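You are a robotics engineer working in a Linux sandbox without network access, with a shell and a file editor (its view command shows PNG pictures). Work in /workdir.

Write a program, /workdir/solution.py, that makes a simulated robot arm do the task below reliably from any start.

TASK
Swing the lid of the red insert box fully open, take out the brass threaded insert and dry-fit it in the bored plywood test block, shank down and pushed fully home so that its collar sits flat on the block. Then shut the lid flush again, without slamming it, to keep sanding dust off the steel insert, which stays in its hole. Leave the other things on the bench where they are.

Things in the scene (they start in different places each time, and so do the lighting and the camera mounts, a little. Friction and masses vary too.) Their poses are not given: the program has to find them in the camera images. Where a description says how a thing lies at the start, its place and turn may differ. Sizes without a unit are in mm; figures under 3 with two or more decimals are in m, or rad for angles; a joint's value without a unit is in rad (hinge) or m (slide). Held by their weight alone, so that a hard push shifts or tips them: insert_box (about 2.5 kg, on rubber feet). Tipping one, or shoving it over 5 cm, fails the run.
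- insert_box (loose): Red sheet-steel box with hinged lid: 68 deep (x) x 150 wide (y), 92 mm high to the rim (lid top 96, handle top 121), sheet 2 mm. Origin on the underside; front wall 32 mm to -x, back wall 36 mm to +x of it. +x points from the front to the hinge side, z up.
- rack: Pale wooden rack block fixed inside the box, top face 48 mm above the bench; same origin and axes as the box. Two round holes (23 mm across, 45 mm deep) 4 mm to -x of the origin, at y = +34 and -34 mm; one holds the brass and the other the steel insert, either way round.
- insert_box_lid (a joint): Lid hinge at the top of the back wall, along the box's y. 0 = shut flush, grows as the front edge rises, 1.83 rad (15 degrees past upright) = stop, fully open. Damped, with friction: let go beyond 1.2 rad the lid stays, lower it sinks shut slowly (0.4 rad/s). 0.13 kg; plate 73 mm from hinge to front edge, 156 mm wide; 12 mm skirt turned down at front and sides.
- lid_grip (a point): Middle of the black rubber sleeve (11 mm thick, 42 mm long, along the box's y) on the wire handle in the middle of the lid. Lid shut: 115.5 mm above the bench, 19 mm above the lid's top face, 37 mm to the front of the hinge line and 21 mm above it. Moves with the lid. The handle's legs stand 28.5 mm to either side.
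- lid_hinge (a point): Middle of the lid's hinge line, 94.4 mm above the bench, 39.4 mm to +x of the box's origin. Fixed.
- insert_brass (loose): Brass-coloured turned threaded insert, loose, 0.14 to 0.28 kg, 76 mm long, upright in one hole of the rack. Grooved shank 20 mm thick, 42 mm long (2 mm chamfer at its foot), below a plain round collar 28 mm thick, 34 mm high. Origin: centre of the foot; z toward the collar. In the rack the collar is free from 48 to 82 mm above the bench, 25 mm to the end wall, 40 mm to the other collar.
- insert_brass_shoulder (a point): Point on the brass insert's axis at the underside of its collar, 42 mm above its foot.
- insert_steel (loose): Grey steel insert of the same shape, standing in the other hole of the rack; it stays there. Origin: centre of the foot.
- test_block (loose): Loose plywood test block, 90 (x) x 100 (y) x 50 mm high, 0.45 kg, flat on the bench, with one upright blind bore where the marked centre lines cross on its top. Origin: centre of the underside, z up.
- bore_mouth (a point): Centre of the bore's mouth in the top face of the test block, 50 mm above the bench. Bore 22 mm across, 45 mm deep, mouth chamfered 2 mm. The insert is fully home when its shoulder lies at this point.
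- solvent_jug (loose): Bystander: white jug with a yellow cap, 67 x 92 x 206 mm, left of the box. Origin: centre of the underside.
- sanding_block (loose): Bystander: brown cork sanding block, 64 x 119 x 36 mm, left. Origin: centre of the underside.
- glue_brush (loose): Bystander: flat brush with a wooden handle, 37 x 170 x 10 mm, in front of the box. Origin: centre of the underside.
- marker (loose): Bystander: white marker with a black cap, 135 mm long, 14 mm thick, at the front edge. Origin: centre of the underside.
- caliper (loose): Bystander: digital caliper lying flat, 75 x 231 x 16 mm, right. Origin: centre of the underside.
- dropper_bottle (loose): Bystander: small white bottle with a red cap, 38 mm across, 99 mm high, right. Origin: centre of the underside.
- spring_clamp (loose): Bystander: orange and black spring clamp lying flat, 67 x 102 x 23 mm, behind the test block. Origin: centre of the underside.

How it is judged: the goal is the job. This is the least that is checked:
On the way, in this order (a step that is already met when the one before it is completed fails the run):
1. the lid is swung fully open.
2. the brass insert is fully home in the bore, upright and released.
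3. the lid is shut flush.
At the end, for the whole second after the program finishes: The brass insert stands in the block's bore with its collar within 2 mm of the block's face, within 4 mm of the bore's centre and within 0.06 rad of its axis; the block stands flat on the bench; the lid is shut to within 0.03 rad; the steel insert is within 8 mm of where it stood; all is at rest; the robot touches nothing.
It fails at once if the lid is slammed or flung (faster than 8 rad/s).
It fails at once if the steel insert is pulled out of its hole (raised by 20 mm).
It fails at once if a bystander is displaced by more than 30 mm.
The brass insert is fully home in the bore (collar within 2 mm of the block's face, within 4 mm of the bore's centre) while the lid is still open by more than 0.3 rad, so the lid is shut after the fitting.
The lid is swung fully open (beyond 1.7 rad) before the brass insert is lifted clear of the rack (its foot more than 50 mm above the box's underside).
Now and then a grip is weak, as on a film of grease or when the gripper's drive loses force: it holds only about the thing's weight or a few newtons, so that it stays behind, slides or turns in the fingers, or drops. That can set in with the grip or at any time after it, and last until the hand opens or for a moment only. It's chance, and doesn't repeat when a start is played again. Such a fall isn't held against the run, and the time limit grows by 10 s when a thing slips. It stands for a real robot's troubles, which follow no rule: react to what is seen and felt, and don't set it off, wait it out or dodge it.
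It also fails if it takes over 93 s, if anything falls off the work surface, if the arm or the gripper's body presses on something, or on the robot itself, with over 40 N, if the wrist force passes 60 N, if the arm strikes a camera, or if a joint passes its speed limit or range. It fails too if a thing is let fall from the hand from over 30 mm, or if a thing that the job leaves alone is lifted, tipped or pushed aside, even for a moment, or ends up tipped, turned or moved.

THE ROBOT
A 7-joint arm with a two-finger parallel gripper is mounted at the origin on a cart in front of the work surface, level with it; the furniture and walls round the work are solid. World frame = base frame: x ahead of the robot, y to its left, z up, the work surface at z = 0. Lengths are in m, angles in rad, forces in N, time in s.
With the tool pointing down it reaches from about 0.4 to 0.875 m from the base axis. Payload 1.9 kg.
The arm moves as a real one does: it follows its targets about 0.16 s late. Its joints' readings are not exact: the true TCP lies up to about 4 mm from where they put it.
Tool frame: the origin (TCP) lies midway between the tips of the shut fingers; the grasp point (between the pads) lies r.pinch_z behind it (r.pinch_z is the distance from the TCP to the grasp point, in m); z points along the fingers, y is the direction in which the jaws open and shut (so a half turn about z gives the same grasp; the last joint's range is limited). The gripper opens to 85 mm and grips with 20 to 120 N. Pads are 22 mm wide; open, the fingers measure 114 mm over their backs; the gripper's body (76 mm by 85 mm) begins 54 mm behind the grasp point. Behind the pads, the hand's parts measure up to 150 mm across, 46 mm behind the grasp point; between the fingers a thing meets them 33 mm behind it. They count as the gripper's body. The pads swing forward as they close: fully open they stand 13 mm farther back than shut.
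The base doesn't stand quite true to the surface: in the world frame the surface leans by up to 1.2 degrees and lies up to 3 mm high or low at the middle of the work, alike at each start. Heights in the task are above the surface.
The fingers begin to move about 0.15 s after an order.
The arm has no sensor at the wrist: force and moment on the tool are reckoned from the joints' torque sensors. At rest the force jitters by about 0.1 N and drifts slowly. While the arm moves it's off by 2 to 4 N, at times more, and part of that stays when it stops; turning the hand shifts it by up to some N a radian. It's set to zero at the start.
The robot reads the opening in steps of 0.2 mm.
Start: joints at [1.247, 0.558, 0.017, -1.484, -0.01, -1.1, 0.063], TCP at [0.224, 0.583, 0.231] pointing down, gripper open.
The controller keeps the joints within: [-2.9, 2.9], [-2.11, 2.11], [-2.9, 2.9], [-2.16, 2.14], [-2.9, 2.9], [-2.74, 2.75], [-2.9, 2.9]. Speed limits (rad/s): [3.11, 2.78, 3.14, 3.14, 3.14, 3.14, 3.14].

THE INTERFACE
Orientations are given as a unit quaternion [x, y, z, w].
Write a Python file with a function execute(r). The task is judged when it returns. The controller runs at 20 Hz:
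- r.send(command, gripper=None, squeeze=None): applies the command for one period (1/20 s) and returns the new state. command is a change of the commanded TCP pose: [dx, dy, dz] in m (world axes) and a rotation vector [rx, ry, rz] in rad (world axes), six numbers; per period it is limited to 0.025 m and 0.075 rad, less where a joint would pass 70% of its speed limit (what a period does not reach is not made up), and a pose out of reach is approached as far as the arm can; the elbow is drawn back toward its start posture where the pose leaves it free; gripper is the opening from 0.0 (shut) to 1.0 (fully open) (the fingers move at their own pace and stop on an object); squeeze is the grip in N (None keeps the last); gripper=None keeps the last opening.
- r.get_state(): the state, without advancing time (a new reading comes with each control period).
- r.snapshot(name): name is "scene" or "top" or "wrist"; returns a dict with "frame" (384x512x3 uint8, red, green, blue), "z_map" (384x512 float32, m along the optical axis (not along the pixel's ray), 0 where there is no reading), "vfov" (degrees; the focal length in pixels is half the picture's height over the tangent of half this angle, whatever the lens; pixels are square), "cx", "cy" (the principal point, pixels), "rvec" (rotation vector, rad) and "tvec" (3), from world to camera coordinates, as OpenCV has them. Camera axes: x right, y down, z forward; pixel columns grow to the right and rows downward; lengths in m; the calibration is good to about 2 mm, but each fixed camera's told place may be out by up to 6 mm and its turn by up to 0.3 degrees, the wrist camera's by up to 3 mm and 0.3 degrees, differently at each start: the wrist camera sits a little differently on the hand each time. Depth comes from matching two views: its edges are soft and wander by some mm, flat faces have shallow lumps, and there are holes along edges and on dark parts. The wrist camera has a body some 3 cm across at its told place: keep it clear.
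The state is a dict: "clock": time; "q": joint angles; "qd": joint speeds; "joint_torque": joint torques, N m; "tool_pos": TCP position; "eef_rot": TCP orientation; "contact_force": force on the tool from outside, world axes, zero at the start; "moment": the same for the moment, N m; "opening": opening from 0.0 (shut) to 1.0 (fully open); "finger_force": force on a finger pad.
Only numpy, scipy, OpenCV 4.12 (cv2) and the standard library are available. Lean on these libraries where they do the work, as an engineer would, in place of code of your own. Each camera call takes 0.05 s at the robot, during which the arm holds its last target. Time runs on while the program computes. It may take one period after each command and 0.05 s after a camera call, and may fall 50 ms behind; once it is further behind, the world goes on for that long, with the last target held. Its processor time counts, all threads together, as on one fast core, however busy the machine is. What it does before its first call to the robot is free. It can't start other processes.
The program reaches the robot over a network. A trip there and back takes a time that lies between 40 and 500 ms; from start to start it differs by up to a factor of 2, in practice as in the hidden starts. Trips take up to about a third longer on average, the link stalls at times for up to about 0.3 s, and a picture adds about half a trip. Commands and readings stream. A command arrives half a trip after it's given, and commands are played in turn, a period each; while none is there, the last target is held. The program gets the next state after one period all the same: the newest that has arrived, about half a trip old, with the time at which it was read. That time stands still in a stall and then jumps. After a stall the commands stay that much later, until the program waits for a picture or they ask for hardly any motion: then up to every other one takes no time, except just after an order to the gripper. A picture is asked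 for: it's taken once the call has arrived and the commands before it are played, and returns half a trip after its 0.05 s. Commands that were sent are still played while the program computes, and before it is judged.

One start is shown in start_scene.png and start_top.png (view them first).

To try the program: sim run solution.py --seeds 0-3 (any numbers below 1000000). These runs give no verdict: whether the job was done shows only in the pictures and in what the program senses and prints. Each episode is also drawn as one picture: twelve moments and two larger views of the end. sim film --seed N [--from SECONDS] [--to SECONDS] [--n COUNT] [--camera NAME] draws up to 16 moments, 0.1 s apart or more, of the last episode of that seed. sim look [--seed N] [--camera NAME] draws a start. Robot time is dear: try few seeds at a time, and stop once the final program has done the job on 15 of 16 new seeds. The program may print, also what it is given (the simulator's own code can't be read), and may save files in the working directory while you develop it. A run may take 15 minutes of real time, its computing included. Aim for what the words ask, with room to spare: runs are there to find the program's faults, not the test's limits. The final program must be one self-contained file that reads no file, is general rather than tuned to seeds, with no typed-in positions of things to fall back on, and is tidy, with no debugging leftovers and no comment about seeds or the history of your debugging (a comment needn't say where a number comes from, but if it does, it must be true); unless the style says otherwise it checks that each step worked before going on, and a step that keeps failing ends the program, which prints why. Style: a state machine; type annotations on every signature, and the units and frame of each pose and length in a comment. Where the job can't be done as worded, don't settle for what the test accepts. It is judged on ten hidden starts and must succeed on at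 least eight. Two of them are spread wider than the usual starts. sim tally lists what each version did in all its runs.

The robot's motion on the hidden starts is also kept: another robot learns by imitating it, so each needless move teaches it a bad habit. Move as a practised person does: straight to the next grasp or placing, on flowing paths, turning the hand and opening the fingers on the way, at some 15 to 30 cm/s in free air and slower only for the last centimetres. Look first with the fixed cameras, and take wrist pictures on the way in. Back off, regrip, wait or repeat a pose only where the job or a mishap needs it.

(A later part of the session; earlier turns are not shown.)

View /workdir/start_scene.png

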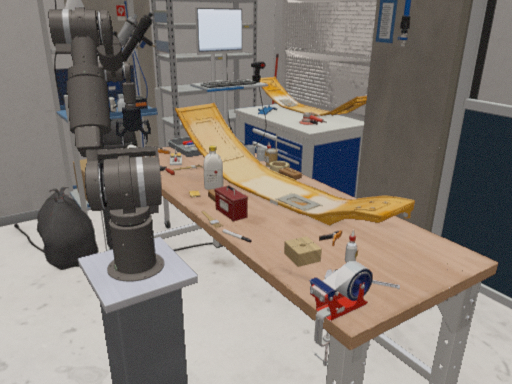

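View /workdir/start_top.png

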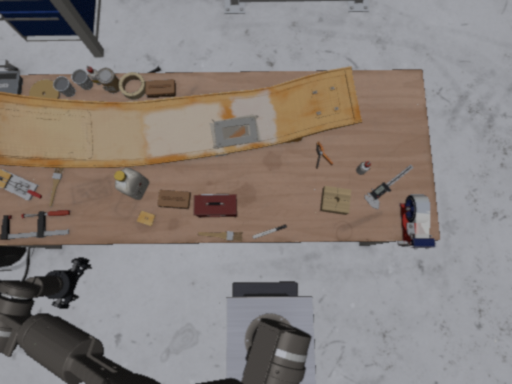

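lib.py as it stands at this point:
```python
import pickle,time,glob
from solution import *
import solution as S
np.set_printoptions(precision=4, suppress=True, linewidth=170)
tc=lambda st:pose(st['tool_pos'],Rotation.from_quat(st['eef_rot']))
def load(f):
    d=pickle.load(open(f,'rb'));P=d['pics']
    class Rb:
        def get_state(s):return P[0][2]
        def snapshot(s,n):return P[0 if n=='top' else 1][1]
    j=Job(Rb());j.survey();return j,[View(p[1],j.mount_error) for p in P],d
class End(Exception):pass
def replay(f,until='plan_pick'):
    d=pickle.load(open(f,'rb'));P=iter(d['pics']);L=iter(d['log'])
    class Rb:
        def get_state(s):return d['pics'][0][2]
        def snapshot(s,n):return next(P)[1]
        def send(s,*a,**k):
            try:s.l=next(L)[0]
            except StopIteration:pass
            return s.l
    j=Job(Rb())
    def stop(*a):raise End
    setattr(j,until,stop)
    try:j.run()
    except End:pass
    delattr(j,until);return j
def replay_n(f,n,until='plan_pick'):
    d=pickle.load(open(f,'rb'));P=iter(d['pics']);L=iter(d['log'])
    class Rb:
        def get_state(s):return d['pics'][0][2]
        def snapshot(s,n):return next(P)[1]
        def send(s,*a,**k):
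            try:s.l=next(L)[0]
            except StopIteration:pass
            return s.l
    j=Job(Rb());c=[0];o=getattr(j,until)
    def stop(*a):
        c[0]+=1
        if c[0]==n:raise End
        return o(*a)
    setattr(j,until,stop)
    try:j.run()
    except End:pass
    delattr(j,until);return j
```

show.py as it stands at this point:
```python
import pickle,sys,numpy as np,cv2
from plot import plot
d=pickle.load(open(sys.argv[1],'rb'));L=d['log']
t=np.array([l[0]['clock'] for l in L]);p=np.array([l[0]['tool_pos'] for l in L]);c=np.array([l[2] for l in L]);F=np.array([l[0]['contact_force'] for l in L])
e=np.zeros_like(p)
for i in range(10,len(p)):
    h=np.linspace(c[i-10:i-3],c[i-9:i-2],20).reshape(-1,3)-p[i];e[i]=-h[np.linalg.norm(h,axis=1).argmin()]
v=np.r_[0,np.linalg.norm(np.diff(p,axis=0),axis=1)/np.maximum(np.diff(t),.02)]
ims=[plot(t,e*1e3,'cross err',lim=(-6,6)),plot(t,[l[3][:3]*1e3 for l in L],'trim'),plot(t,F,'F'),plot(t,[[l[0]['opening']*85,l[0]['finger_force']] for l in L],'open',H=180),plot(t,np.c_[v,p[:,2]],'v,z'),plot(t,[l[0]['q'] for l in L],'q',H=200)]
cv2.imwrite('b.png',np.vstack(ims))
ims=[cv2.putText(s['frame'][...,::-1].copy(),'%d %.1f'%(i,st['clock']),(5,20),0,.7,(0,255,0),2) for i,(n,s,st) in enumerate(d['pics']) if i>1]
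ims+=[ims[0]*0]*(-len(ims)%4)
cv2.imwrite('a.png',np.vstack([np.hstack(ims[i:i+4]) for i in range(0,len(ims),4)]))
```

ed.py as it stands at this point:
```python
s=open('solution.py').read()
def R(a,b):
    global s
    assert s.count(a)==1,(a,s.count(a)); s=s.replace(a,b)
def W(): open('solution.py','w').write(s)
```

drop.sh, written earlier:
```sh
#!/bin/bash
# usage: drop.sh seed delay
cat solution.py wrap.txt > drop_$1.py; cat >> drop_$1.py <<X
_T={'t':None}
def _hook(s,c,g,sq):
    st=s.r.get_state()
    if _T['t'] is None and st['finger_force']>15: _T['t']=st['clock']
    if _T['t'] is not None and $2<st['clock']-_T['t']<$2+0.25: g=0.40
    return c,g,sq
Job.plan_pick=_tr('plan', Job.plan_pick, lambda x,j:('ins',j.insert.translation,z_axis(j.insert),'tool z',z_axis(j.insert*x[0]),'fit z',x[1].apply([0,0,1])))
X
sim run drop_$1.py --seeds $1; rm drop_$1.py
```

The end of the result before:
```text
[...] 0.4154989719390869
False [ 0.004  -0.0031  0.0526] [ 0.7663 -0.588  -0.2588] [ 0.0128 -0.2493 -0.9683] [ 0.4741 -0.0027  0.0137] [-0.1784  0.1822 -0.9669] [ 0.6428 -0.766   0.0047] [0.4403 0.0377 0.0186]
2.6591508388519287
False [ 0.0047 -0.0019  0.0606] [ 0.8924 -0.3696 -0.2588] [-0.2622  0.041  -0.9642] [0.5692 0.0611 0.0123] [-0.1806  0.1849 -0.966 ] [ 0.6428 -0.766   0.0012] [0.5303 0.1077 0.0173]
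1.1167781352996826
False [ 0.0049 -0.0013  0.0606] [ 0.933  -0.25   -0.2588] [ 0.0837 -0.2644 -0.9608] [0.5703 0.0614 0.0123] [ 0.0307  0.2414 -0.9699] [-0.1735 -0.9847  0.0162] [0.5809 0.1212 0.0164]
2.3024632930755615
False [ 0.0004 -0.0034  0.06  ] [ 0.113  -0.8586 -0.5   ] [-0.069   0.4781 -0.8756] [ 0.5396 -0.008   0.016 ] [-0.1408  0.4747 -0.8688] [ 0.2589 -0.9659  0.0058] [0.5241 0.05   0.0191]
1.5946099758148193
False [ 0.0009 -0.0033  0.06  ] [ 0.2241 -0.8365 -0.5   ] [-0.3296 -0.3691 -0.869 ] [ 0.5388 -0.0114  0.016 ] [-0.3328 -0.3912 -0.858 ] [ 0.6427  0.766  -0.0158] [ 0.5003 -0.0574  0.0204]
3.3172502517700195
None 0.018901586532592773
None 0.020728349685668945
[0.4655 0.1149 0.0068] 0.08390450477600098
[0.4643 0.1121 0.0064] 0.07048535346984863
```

```bash
cd /workdir; ./drop.sh 7 1.3 >o1 & ./drop.sh 6 0.8 >o2 & ./drop.sh 9 1.15 > o3 & wait; cat o1 o2 o3
```

```text
seed 7: ran (47.18 s, 3.01 s of it while the program computed)
  peaks (forces smoothed over 0.04 s; joint_speed as a share of its limit): {'wrist_N': 20.4, 'joint_speed': 0.38}
  printed:
        face 1.583
        edge 1.838
        boxshift [-0.1928 -2.9732 -0.3641] blue 0.471 box [ 0.492   0.1348 -0.0003]
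    11.3 s: the insert slipped from the fingers; on to FIND_INSERT.
        gap (-68.8, array([-25.2331,  70.5222]))
        plan ('ins', array([ 0.4853, -0.1288,  0.015 ]), array([ 0.6255, -0.7794,  0.0353]), 'tool z', array([ 0.0108, -0.0365, -0.9993]), 'goal', array([ 0.478 , -0.0022,  0.01  ]), array([-0.0178, -0.0147, -0.9997]), False)
    28.1 s: the insert had to be laid down for a better grasp; on to FIND_INSERT.
        gap (-68.8, array([ -2.8057, 242.8089]))
        plan ('ins', array([0.4632, 0.0505, 0.0133]), array([ 0.2617, -0.9647,  0.0302]), 'tool z', array([-0.1589,  0.5253, -0.8359]), 'goal', array([ 0.5737, -0.2347,  0.0706]), array([-0.3228, -0.7653, -0.557 ]), True)
        fit (False, array([-0.0508,  0.    ,  0.0319]), array([ 0.8192,  0.    , -0.5736]))
    43.9 s: the bore or the held insert is not seen; on to AIM.
        fit (False, array([-0.0508,  0.    ,  0.0319]), array([ 0.8192,  0.    , -0.5736]))
    44.4 s: the bore or the held insert is not seen; on to AIM.
        fit (False, array([-0.0508,  0.    ,  0.0319]), array([ 0.8192,  0.    , -0.5736]))
    44.9 s: the bore or the held insert is not seen; on to AIM.
        fit (False, array([-0.0508,  0.    ,  0.0319]), array([ 0.8192,  0.    , -0.5736]))
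    45.4 s: the bore or the held insert is not seen; on to AIM.
    Stopped: out of tries or time at AIM; last trouble: the bore or the held insert is not seen.
    data/r_214989730.pkl
seed 7 drawn, picture: /workdir/pics/film_37_7.png
1 run
seed 6: ran (64.03 s, 4.23 s of it while the program computed)
  peaks (forces smoothed over 0.04 s; joint_speed as a share of its limit): {'wrist_N': 24.14, 'joint_speed': 0.37}
  printed:
        face 1.517
        edge 1.839
        boxshift [ 1.2378 -3.7716 -0.2277] blue 0.467 box [ 0.5853  0.2151 -0.0015]
    10.6 s: the insert slipped from the fingers; on to FIND_INSERT.
        gap (22.7, array([184.2187, 248.805 ]))
        plan ('ins', array([0.5629, 0.2118, 0.0531]), array([ 0.7345, -0.0092,  0.6786]), 'tool z', array([ 0.2203, -0.0071, -0.9754]), 'goal', array([0.5637, 0.0678, 0.0136]), array([-0.3346,  0.3717, -0.8659]), False)
    24.2 s: the insert had to be laid down for a better grasp; on to FIND_INSERT.
        gap (-71.9, array([111.1622, 112.373 ]))
        plan ('ins', array([0.5314, 0.1074, 0.0118]), array([ 0.6377, -0.7702,  0.0143]), 'tool z', array([-0.3405,  0.351 , -0.8722]), 'goal', array([0.5688, 0.0616, 0.0114]), array([-0.3346,  0.3719, -0.8659]), False)
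    35.6 s: the insert had to be laid down for a better grasp; on to FIND_INSERT.
        gap (-71.8, array([108.1997, 113.6554]))
        plan ('ins', array([0.5303, 0.1095, 0.0113]), array([ 0.6028, -0.7976,  0.023 ]), 'tool z', array([-0.4139,  0.3825, -0.8261]), 'goal', array([ 0.4933, -0.0793,  0.0717]), array([ 0.1982, -0.8006, -0.5655]), True)
        fit (True, array([0.0504, 0.0009, 0.0316]), array([-0.8225, -0.0218, -0.5684]))
        gap (-1.4, array([ 0.9813, -0.2576]))
        gap (-0.8, array([ 1.863 , -1.0919]))
        face 0.0
    Done at 62.5 s.
    data/r_215023546.pkl
seed 6 drawn, picture: /workdir/pics/film_39_6.png
1 run
seed 9: ran (27.37 s, 0.57 s of it while the program computed)
  peaks (forces smoothed over 0.04 s; joint_speed as a share of its limit): {'wrist_N': 17.78, 'joint_speed': 0.36}
  printed:
        face 1.503
        edge 1.838
        boxshift [ 2.4431 -2.4405 -0.3223] blue 0.487 box [0.455  0.1574 0.0024]
    11.0 s: the insert slipped from the fingers; on to FIND_INSERT.
        gap (-70.3, array([111.129 , 160.2352]))
        plan ('ins', array([0.4937, 0.0217, 0.0152]), array([ 0.2678, -0.9626,  0.0415]), 'tool z', array([-0.0775,  0.5382, -0.8393]), 'goal', array([ 0.6102, -0.2083,  0.0728]), array([-0.0382, -0.824 , -0.5653]), True)
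        fit (False, array([-0.0508,  0.    ,  0.0319]), array([ 0.8192, -0.    , -0.5736]))
    23.8 s: the bore or the held insert is not seen; on to AIM.
        fit (False, array([-0.0508,  0.    ,  0.0319]), array([ 0.8192, -0.    , -0.5736]))
    24.2 s: the bore or the held insert is not seen; on to AIM.
        fit (False, array([-0.0508,  0.    ,  0.0319]), array([ 0.8192, -0.    , -0.5736]))
    24.7 s: the bore or the held insert is not seen; on to AIM.
        fit (False, array([-0.0508,  0.    ,  0.0319]), array([ 0.8192, -0.    , -0.5736]))
    25.2 s: the bore or the held insert is not seen; on to AIM.
        fit (False, array([-0.0508,  0.    ,  0.0319]), array([ 0.8192, -0.    , -0.5736]))
    25.6 s: the bore or the held insert is not seen; on to AIM.
    Stopped: out of tries or time at AIM; last trouble: the bore or the held insert is not seen.
    data/r_214965539.pkl
seed 9 drawn, picture: /workdir/pics/film_38_9.png
1 run
```

```bash
cd /workdir; python3 - <<'E'
from lib import *
ims=[]
for f,idx in(('214989730',(-8,-6,-5,-1)),('214965539',(-7,-6,-5,-1)),('215023546',(-7,-4,-3,-2))):
    j,V,d=load('data/r_%s.pkl'%f);ims+=[V[i].rgb[...,::-1] for i in idx]
cv2.imwrite('c.png',np.vstack([np.hstack(ims[i:i+4]) for i in(0,4,8)]))
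E
python3 show.py data/r_215023546.pkl
```

View /workdir/c.png

View /workdir/b.png

View /workdir/pics/film_39_6.png

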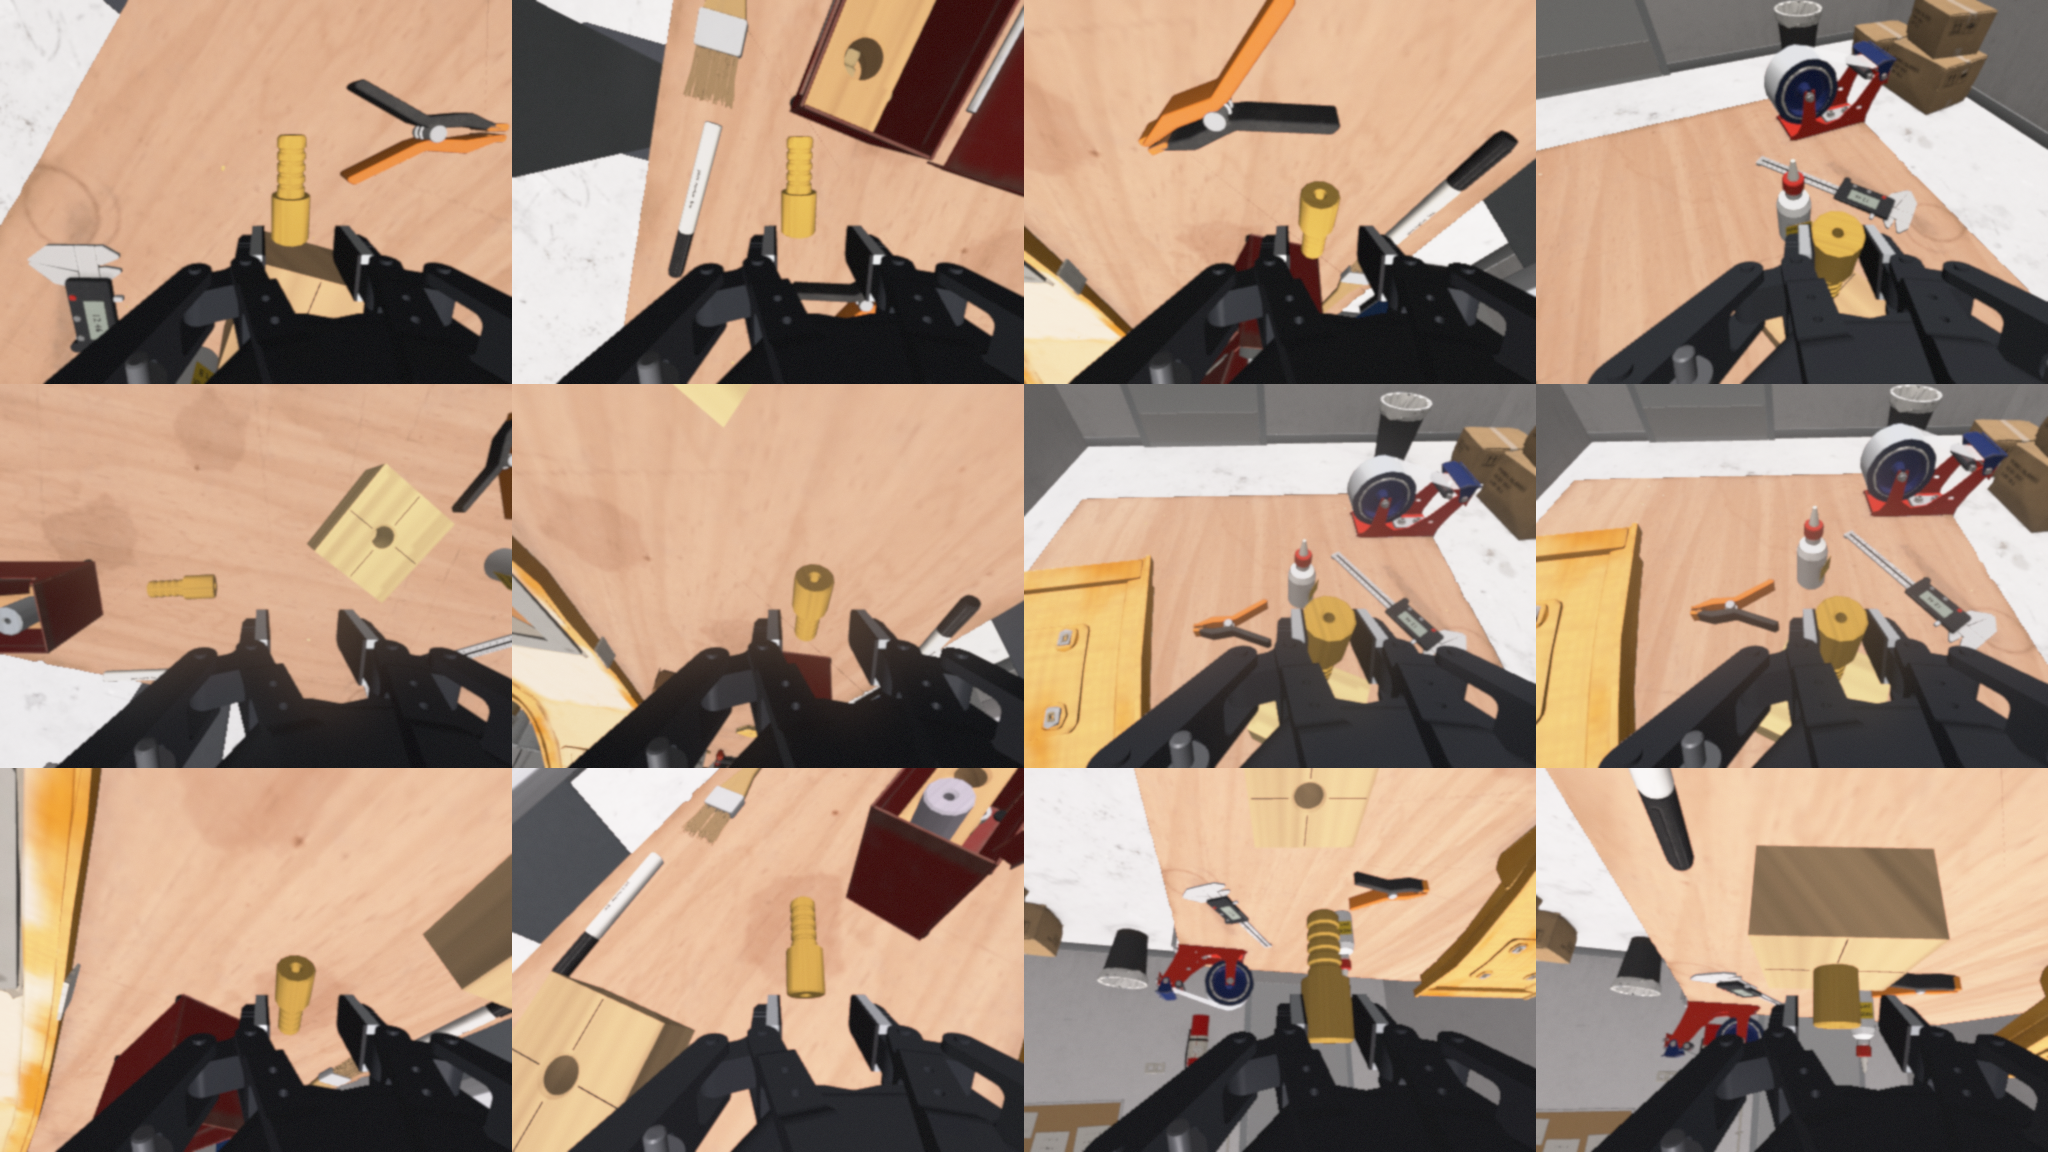

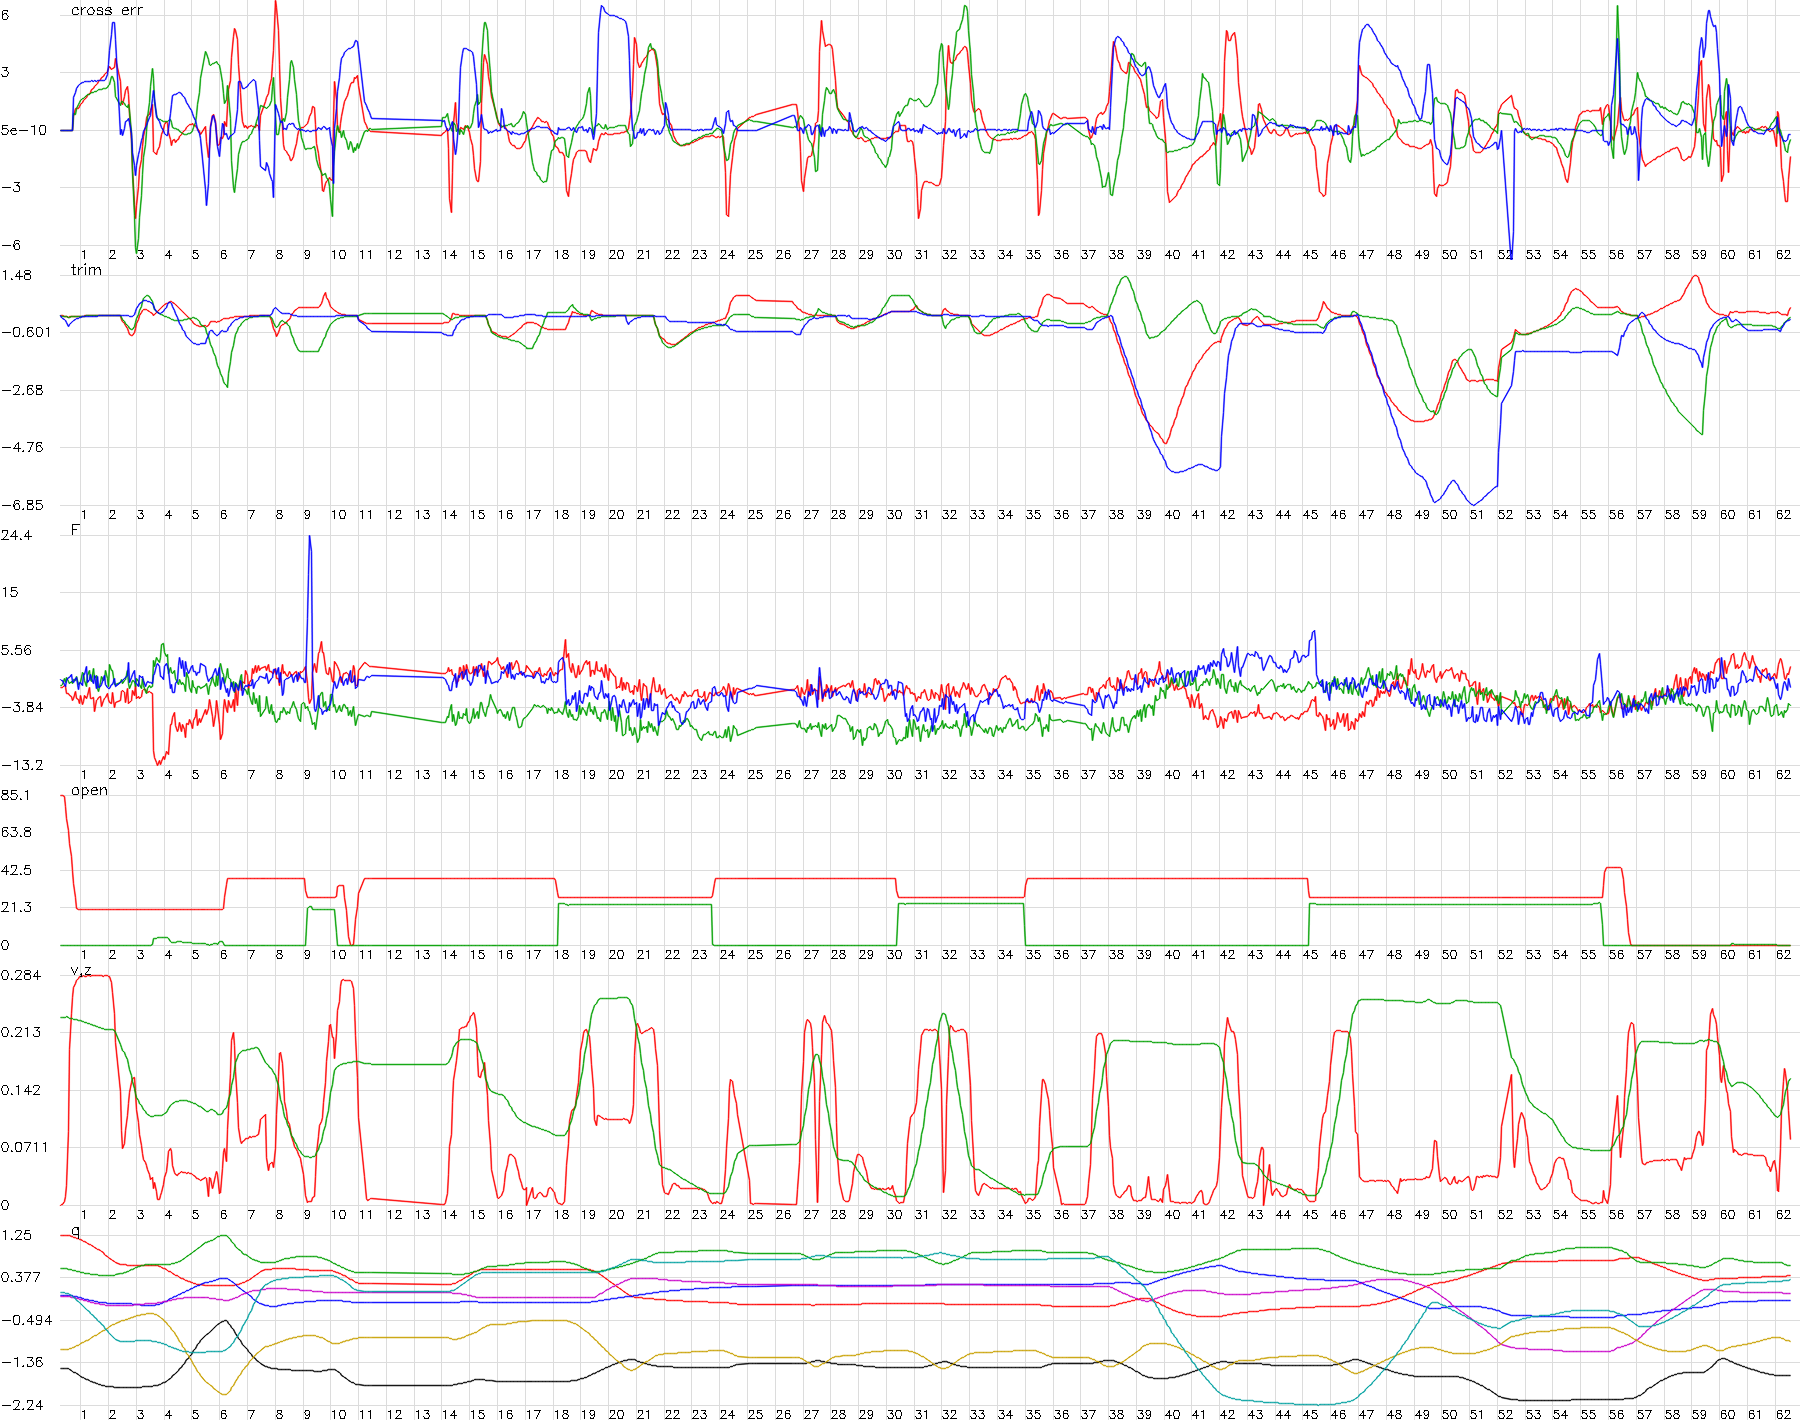

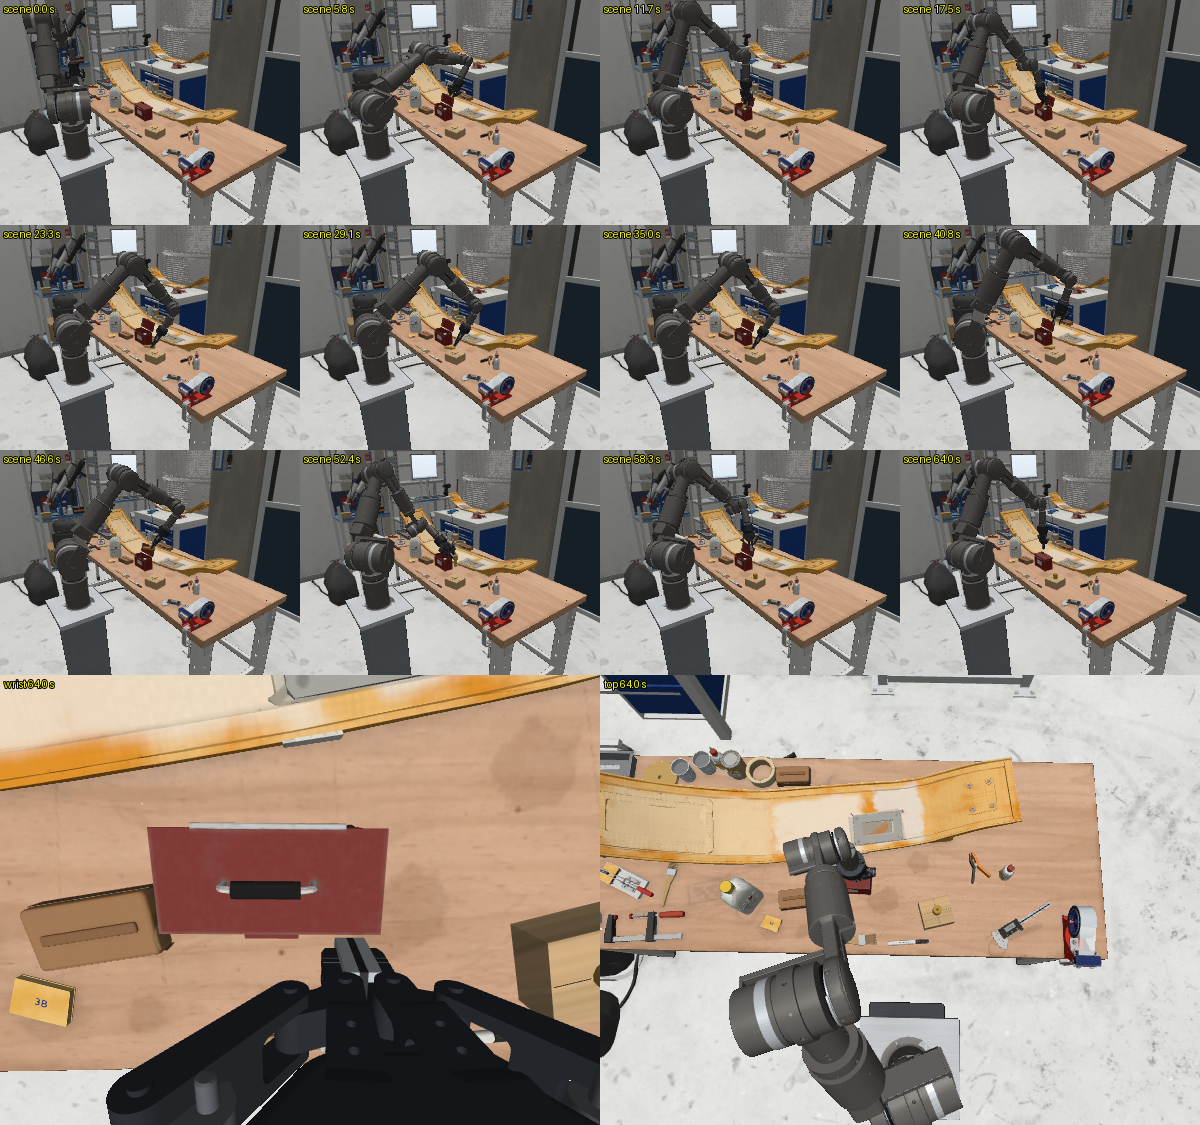

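```bash
cd /workdir; cat > arc.py <<'E'
from lib import *
import sys
ims=[]
for f in sys.argv[1:]:
    j,V,d=load('data/r_%s.pkl'%f);bn=fit_bench(V[2]);b=locate_shut_box(V[2],pose(j.box.translation,bn.rotation*j.bench.rotation.inv()*j.box.rotation))
    im=np.full((520,480,3),255,'u1');X=lambda p:(int(120+p[0]*13000),int(500-(p[2]-.098)*13000));prev=None;mc=9;pk=0
    for l in d['log']:
        s=l[0]
        if not d['pics'][2][2]['clock']<s['clock']<d['pics'][3][2]['clock']:continue
        T=b.inv()*tc(s);cv2.circle(im,X(b.inv().apply(l[2])),1,(0,160,0),-1);ff=s['finger_force'];pk=max(pk,ff)
        cv2.circle(im,X(T.translation),2+int(ff*1.5),(0,0,255) if ff>.2 else(0,0,0),1)
        g=s['opening']*.0425+.0005
        if ff<.2 and T.translation[0]<.02: mc=min(mc,T.apply([0,-g-.0075,0])[2]-LID_TOP)
    cv2.putText(im,'%s clr %.1f pk %.1f'%(f,mc*1e3,pk),(5,20),0,.6,0);ims.append(im)
ims+=[ims[0]*0]*(-len(ims)%4);cv2.imwrite('a.png',np.vstack([np.hstack(ims[i:i+4]) for i in range(0,len(ims),4)]))
E
python3 arc.py 214442177 214452757 214444935 214440787 214595191 214569616 214570003 214573482 214965539 214774843 214386949 213947179
cat > t9.py <<'E'
from lib import *
j=replay_n('data/r_215023546.pkl',2);print((j.bench.inv()*j.insert).apply(GRIP_POINT));st=j.obstacles()
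for grip in make_grips((.062,),(45,55)):
    i=np.argmin((j.insert.rotation*TURNS).apply(z_axis(grip))[:,2]);g=pose(rotation=TURNS[i])*grip;t=j.insert*g
    print(z_axis(grip),[(within_reach(p),hand_is_clear(j.bench.inv()*p,st),hand_is_clear(j.bench.inv()*p,j.sighting),hand_is_clear(j.bench.inv()*p,st[:0])) for p in(t,t*pose([0,0,-.05]))],len(list(j.fitting_poses(g,t.rotation,st))))
E
python3 t9.py
```

View /workdir/a.png

```text
10.6 s: the insert slipped from the fingers; on to FIND_INSERT.
24.2 s: the insert had to be laid down for a better grasp; on to FIND_INSERT.
[0.571  0.0595 0.0138]
[ 0.8192 -0.     -0.5736] [(True, True, True, True), (True, True, True, True)] 0
[ 0.7071 -0.     -0.7071] [(True, True, True, True), (True, True, True, True)] 0
[-0.7071 -0.     -0.7071] [(False, True, True, True), (False, True, True, True)] 16
[-0.8192 -0.     -0.5736] [(False, True, True, True), (False, True, True, True)] 13
```

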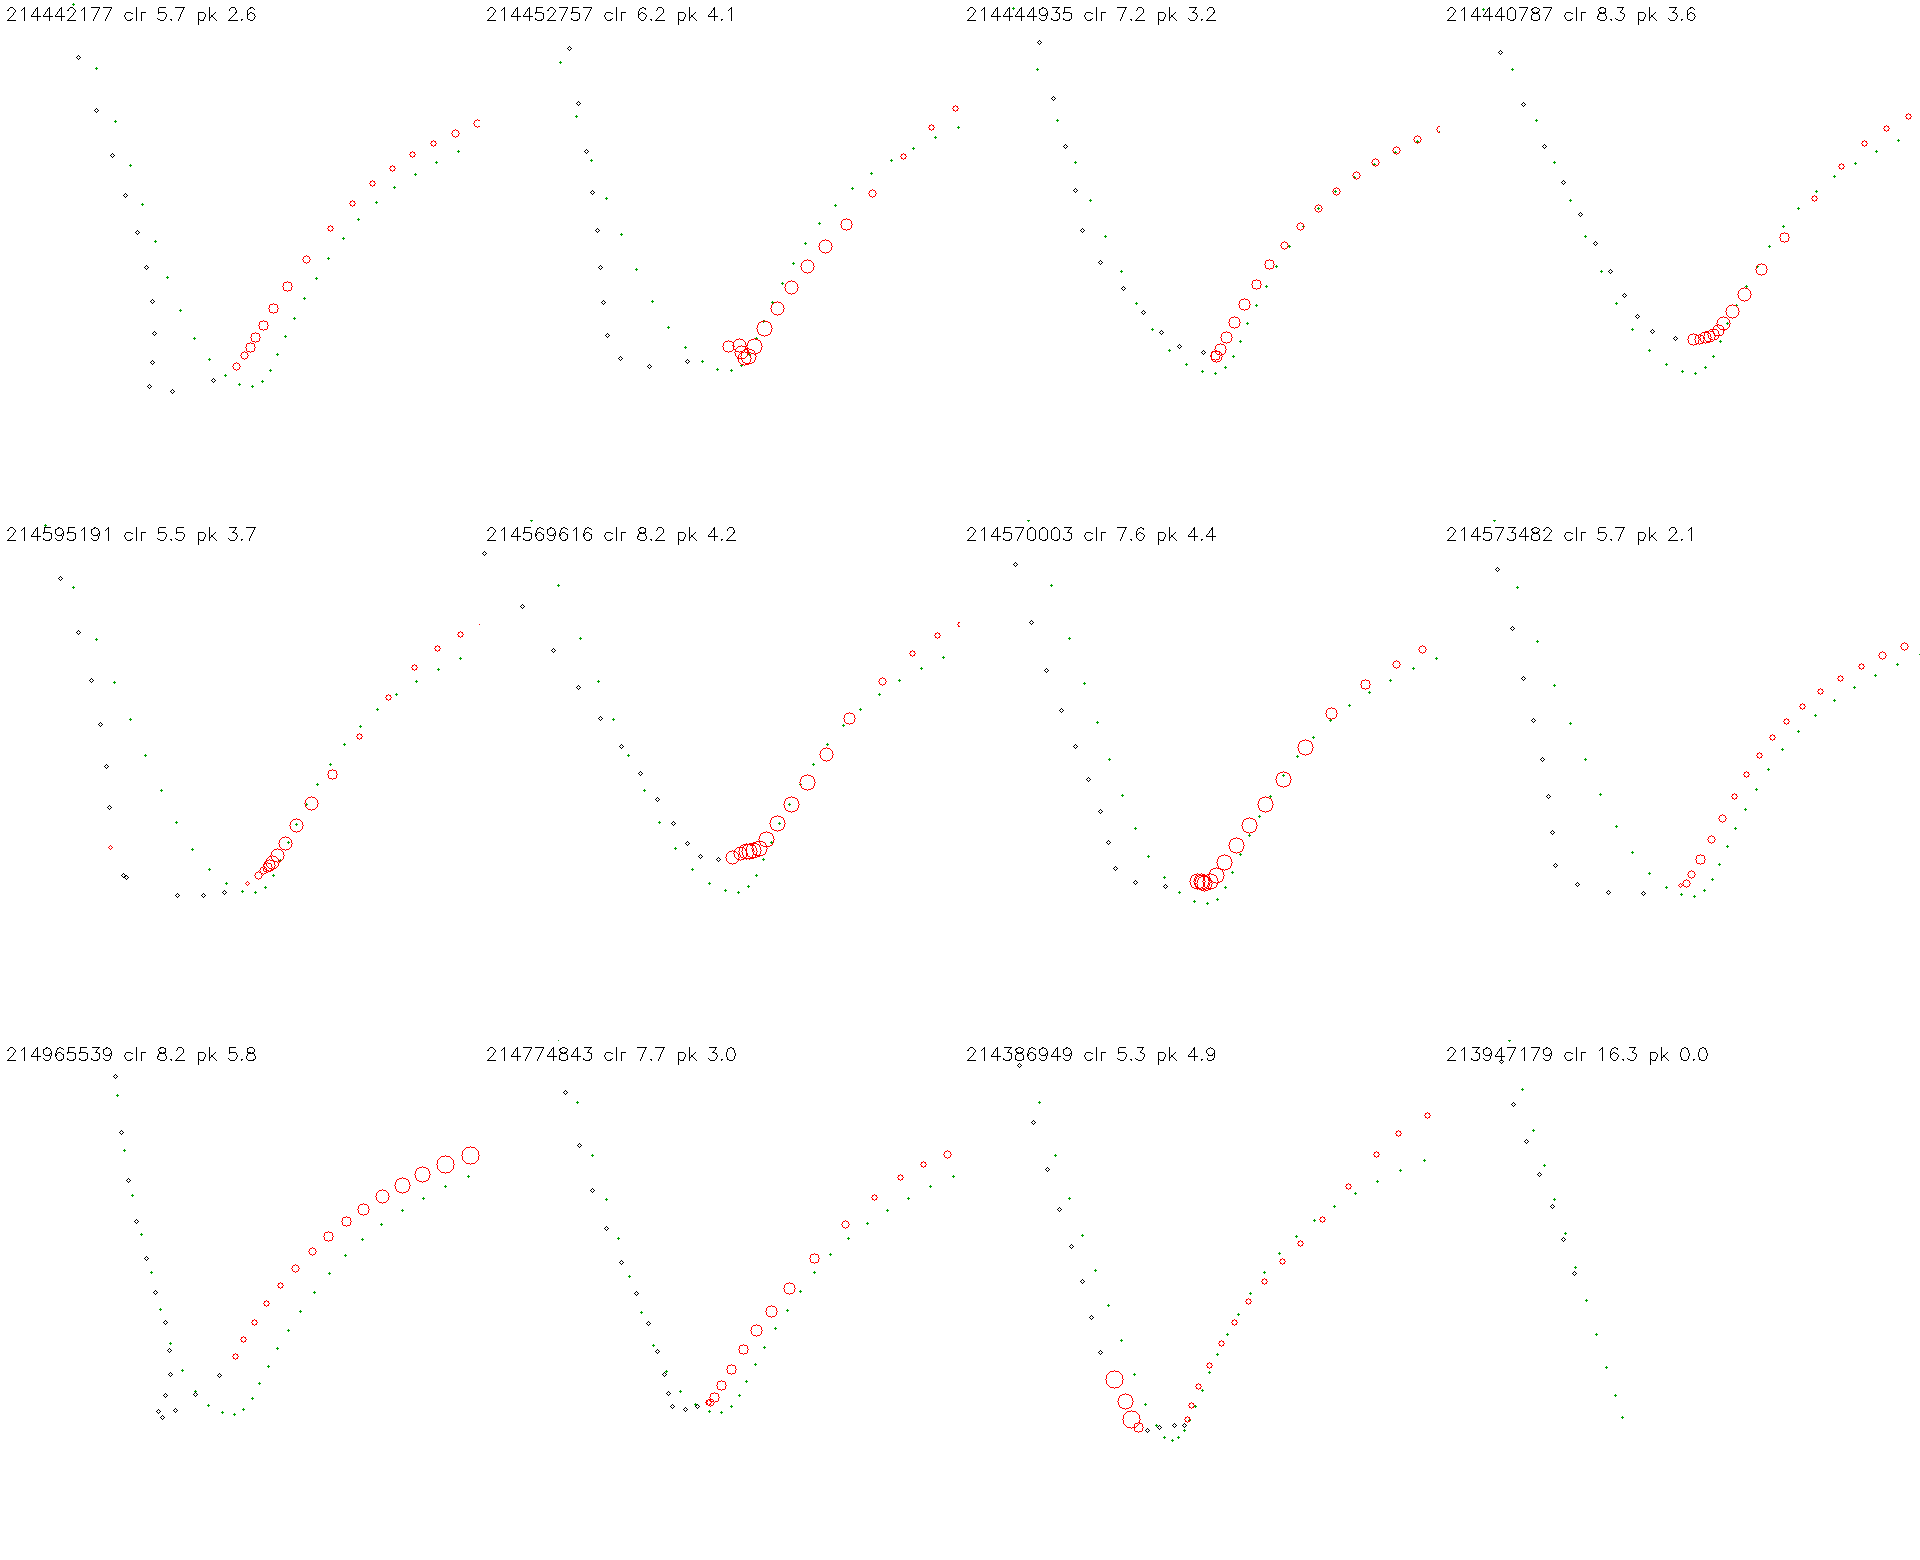

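```bash
cd /workdir; python3 - <<'E'
from ed import *
import ed
R('''        entry, swing, lead = 0.010, 0.007, 0.005  # m, tool: tips past the sleeve; front pad against it
''','''        entry, swing = 0.0125, 0.0075  # m, tool z: the tips past the sleeve, at first and later on
        slack, lead = 0.003, 0.005  # m, tool y: the front pad just short of the sleeve, and against it
''')
R('''        if arm.move(self.cage(0, first, 0.006, 0.001), SLOW, guard) or arm.move(self.cage(0, first, entry, lead), 0.03, guard):
''','''        if (arm.move(self.cage(0, first, 0.006, 0.001), SLOW, guard)
                or arm.move(self.cage(0, first, entry, slack), 0.03, guard)):
''')
R('''            tilt = first + (last - first) * min(angle / end, 1.0) ** 1.3
            return self.cage(angle, tilt, np.interp(angle, [0.0, 0.35], [entry, swing]), lead + extra)
''','''            """Tool pose (world) at a lid angle, `extra` (m) further along tool y.

            While the lid is low the pad slides up the sleeve, so that its friction lifts rather than jams.
            """
            low = 0.8 + first  # rad
            tilt = first + (last - first) * np.interp(angle, [low - 0.15, end], [0.0, 1.0]) ** 1.2
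            depth, side = (np.interp(angle, [0.0, low], ends) for ends in ((entry, swing), (slack, lead)))
            return self.cage(angle, tilt, depth, side + extra)
''')
R('''pitched off it to either side by `pitches` (degrees)."""
    angles = np.radians(sorted({sign * pitch for pitch in pitches for sign in (1, -1)}))
''','''pitched off it by `pitches` (degrees).

    A positive pitch turns the foot toward the camera.
    """
''')
R("product(heights, angles)","product(heights, np.radians(pitches))")
s=ed.s
a=s.index("        spots = np.mgrid[0.48");b=s.index("        for grasp in self.clear_grasps(self.insert, moving")
ed.s=s[:a]+'''        rests = self.resting_places(fitting, standing)
        moving = (make_grips(COLLAR_GRIPS, (45, 60, 75, 90, 105, -45, -60, -75, -90, -105))
                  + make_grips((SHANK_GRIP,), (90, 105, -90, -105)))
'''+s[b:]
R('''    def plan_pick(self)''','''    def resting_places(self, grips: list[Pose], obstacles: Array) -> list[Pose]:
        """Poses (world, -x up) of the insert lying in a free spot, from which one of `grips` (insert) takes it."""
        spots = np.mgrid[0.48:0.57:4j, -0.33:0.33:23j].reshape(2, -1).T  # m, bench
        room = KDTree(np.vstack([self.scenery, obstacles])[:, :2]).query(spots)[0]
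        merit = np.minimum(room, 0.12) - 0.05 * np.abs(spots[:, 1] - self.bore.translation[1])
        for spot in spots[np.argsort(-merit)[:6]]:
            rests = [self.bench * pose([*spot, COLLAR_RADIUS + 0.002], Rotation.from_euler("yz", [np.pi / 2, heading]))
                     * pose(-GRIP_POINT) for heading in np.radians(np.arange(-135, 136, 15))]
            good = [next(self.clear_grasps(rest, grips, obstacles), None) is not None for rest in rests]
            sure = np.flatnonzero(np.convolve(good, [1, 1, 1], "same") == 3)  # even if it turns a little
            if len(sure):
                return [rests[i] for i in sure]
        return []

    def plan_pick(self)''')
R("COLLAR_GAP = ","SHANK_GRIP = 0.026  # m, insert z: the same, only to move it\nCOLLAR_GAP = ")
R("abs(self.collar_gap(insert)) < HOME_TOLERANCE and","-2 * HOME_TOLERANCE < self.collar_gap(insert) < HOME_TOLERANCE and")
R('''        for _ in range(3):
            arm.hold(0.4)''','''        for _ in range(3):
            arm.hold(0.55)''')
R('''        if not seen:
            self.arm.hold(0.3)
            return''','''        if not seen:
            self.arm.move(self.raised(self.arm.goal, 0.02) * pose([-0.03, -0.03, 0.0]), NEAR, self.dropped)
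            self.arm.hold(0.4)
            seen = self.measure_fit()
            self.arm.move(self.over_bore(self.arm.goal.rotation, 0.045), NEAR, self.dropped)
        if not seen:
            return''')
W()
E
./drop.sh 7 1.3 >o1 & ./drop.sh 9 1.15 > o3 & ./drop.sh 11 1.6 > o2 & wait; cat o1 o2 o3; python3 arc.py $(cat o1 o2 o3 | grep -o 'r_[0-9]*' | grep -o '[0-9]*')
```

View /workdir/a.png

```text
seed 7: ran (89.96 s, 7.8 s of it while the program computed)
  peaks (forces smoothed over 0.04 s; joint_speed as a share of its limit): {'wrist_N': 20.49, 'joint_speed': 0.39}
  printed:
        face 1.582
        edge 1.841
        boxshift [-0.4079 -2.8013 -0.3381] blue 0.472 box [ 0.4919  0.135  -0.0002]
    11.3 s: the insert slipped from the fingers; on to FIND_INSERT.
        gap (-69.5, array([-83.4762,  57.4522]))
        plan ('ins', array([ 0.4208, -0.181 ,  0.0175]), array([ 0.8826, -0.4701,  0.0073]), 'tool z', array([-0.1823,  0.1932, -0.9641]), 'goal', array([0.4798, 0.0014, 0.0119]), array([-0.0842,  0.2357, -0.9682]), False)
    24.6 s: the insert had to be laid down for a better grasp; on to FIND_INSERT.
        gap (-69.4, array([ -4.9014, 249.8318]))
        plan ('ins', array([0.4596, 0.0571, 0.0135]), array([ 0.2836, -0.9588,  0.0188]), 'tool z', array([-0.1764,  0.4522, -0.8743]), 'goal', array([0.4801, 0.0021, 0.0133]), array([-0.0145,  0.49  , -0.8716]), False)
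    40.7 s: the insert had to be laid down for a better grasp; on to FIND_INSERT.
        gap (-68.3, array([ -2.8582, 250.8794]))
        plan ('ins', array([0.4793, 0.0614, 0.0133]), array([-0.0095, -0.9993,  0.0363]), 'tool z', array([ 0.0051,  0.4682, -0.8836]), 'goal', array([0.4801, 0.0021, 0.0141]), array([-0.0118,  0.4846, -0.8747]), False)
    56.8 s: the insert had to be laid down for a better grasp; on to FIND_INSERT.
        gap (-70.0, array([ -5.6611, 247.3629]))
        plan ('ins', array([0.4785, 0.0571, 0.0134]), array([-0.017 , -0.9998,  0.013 ]), 'tool z', array([ 0.0153,  0.4885, -0.8724]), 'goal', array([0.4801, 0.0021, 0.0129]), array([-0.0142,  0.4901, -0.8715]), False)
    68.7 s: the insert had to be laid down for a better grasp; on to FIND_INSERT.
        gap (-69.9, array([ -5.3829, 248.3903]))
        plan ('ins', array([0.4784, 0.0581, 0.0135]), array([-0.0185, -0.9997,  0.013 ]), 'tool z', array([-0.0827,  0.5645, -0.8213]), 'goal', array([ 0.5742, -0.2346,  0.0707]), array([-0.2293, -0.7978, -0.5576]), True)
        fit (True, array([0.0505, 0.0002, 0.0314]), array([-0.8183, -0.0053, -0.5748]))
        gap (-0.4, array([ 0.4488, -0.5053]))
        gap (-0.4, array([-0.3592, -1.1918]))
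    Stopped: out of tries or time at SHUT_LID; last trouble: the insert had to be laid down for a better grasp.
    data/r_215253889.pkl
seed 7 drawn, picture: /workdir/pics/film_40_7.png
1 run
seed 11: ran (38.93 s, 0.42 s of it while the program computed)
  peaks (forces smoothed over 0.04 s; joint_speed as a share of its limit): {'wrist_N': 21.71, 'joint_speed': 0.38}
  printed:
        face 1.544
        edge 1.848
        boxshift [-0.5339  0.5333 -0.5911] blue 0.455 box [0.4687 0.1433 0.0005]
    11.5 s: the insert slipped from the fingers; on to FIND_INSERT.
        gap (-70.1, array([121.6729, 152.7071]))
        plan ('ins', array([ 0.5086, -0.1171,  0.0142]), array([ 0.208 , -0.9773,  0.0405]), 'tool z', array([-0.1928,  0.5111, -0.8376]), 'goal', array([ 0.604 , -0.3574,  0.0728]), array([ 0.147 , -0.8128, -0.5637]), True)
        fit (True, array([ 0.0475, -0.0004,  0.0357]), array([-0.7891,  0.0019, -0.6143]))
        gap (-1.1, array([-1.0297,  0.0608]))
        gap (-1.0, array([ 1.0007, -0.0745]))
        face 0.007
    Done at 37.5 s.
    data/r_215187924.pkl
seed 11 drawn, picture: /workdir/pics/film_41_11.png
1 run
seed 9: ran (53.73 s, 2.37 s of it while the program computed)
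  peaks (forces smoothed over 0.04 s; joint_speed as a share of its limit): {'wrist_N': 18.37, 'joint_speed': 0.36}
  printed:
        face 1.49
        edge 1.836
        boxshift [ 2.5612 -2.5072 -0.2658] blue 0.487 box [0.4551 0.1574 0.0025]
    11.1 s: the insert slipped from the fingers; on to FIND_INSERT.
        gap (-70.7, array([110.6196, 160.0556]))
        plan ('ins', array([0.4941, 0.0212, 0.0155]), array([ 0.2628, -0.9643,  0.0333]), 'tool z', array([-0.1606,  0.4443, -0.8813]), 'goal', array([ 0.5696, -0.0279,  0.0156]), array([-0.1389,  0.4703, -0.8715]), False)
    24.8 s: the insert had to be laid down for a better grasp; on to FIND_INSERT.
        gap (-73.1, array([143.1141, 108.6687]))
        plan ('ins', array([0.5544, 0.0293, 0.0127]), array([ 0.2609, -0.965 ,  0.0272]), 'tool z', array([-0.1421,  0.5324, -0.8345]), 'goal', array([ 0.6115, -0.2082,  0.0728]), array([ 0.2773, -0.7735, -0.57  ]), True)
        fit (True, array([0.0498, 0.0009, 0.0321]), array([-0.8147, -0.0252, -0.5793]))
        gap (-1.7, array([ 0.2039, -1.1727]))
        gap (-0.8, array([ 0.6416, -1.1453]))
        face -0.001
    Done at 52.2 s.
    data/r_215203116.pkl
seed 9 drawn, picture: /workdir/pics/film_42_9.png
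1 run
```

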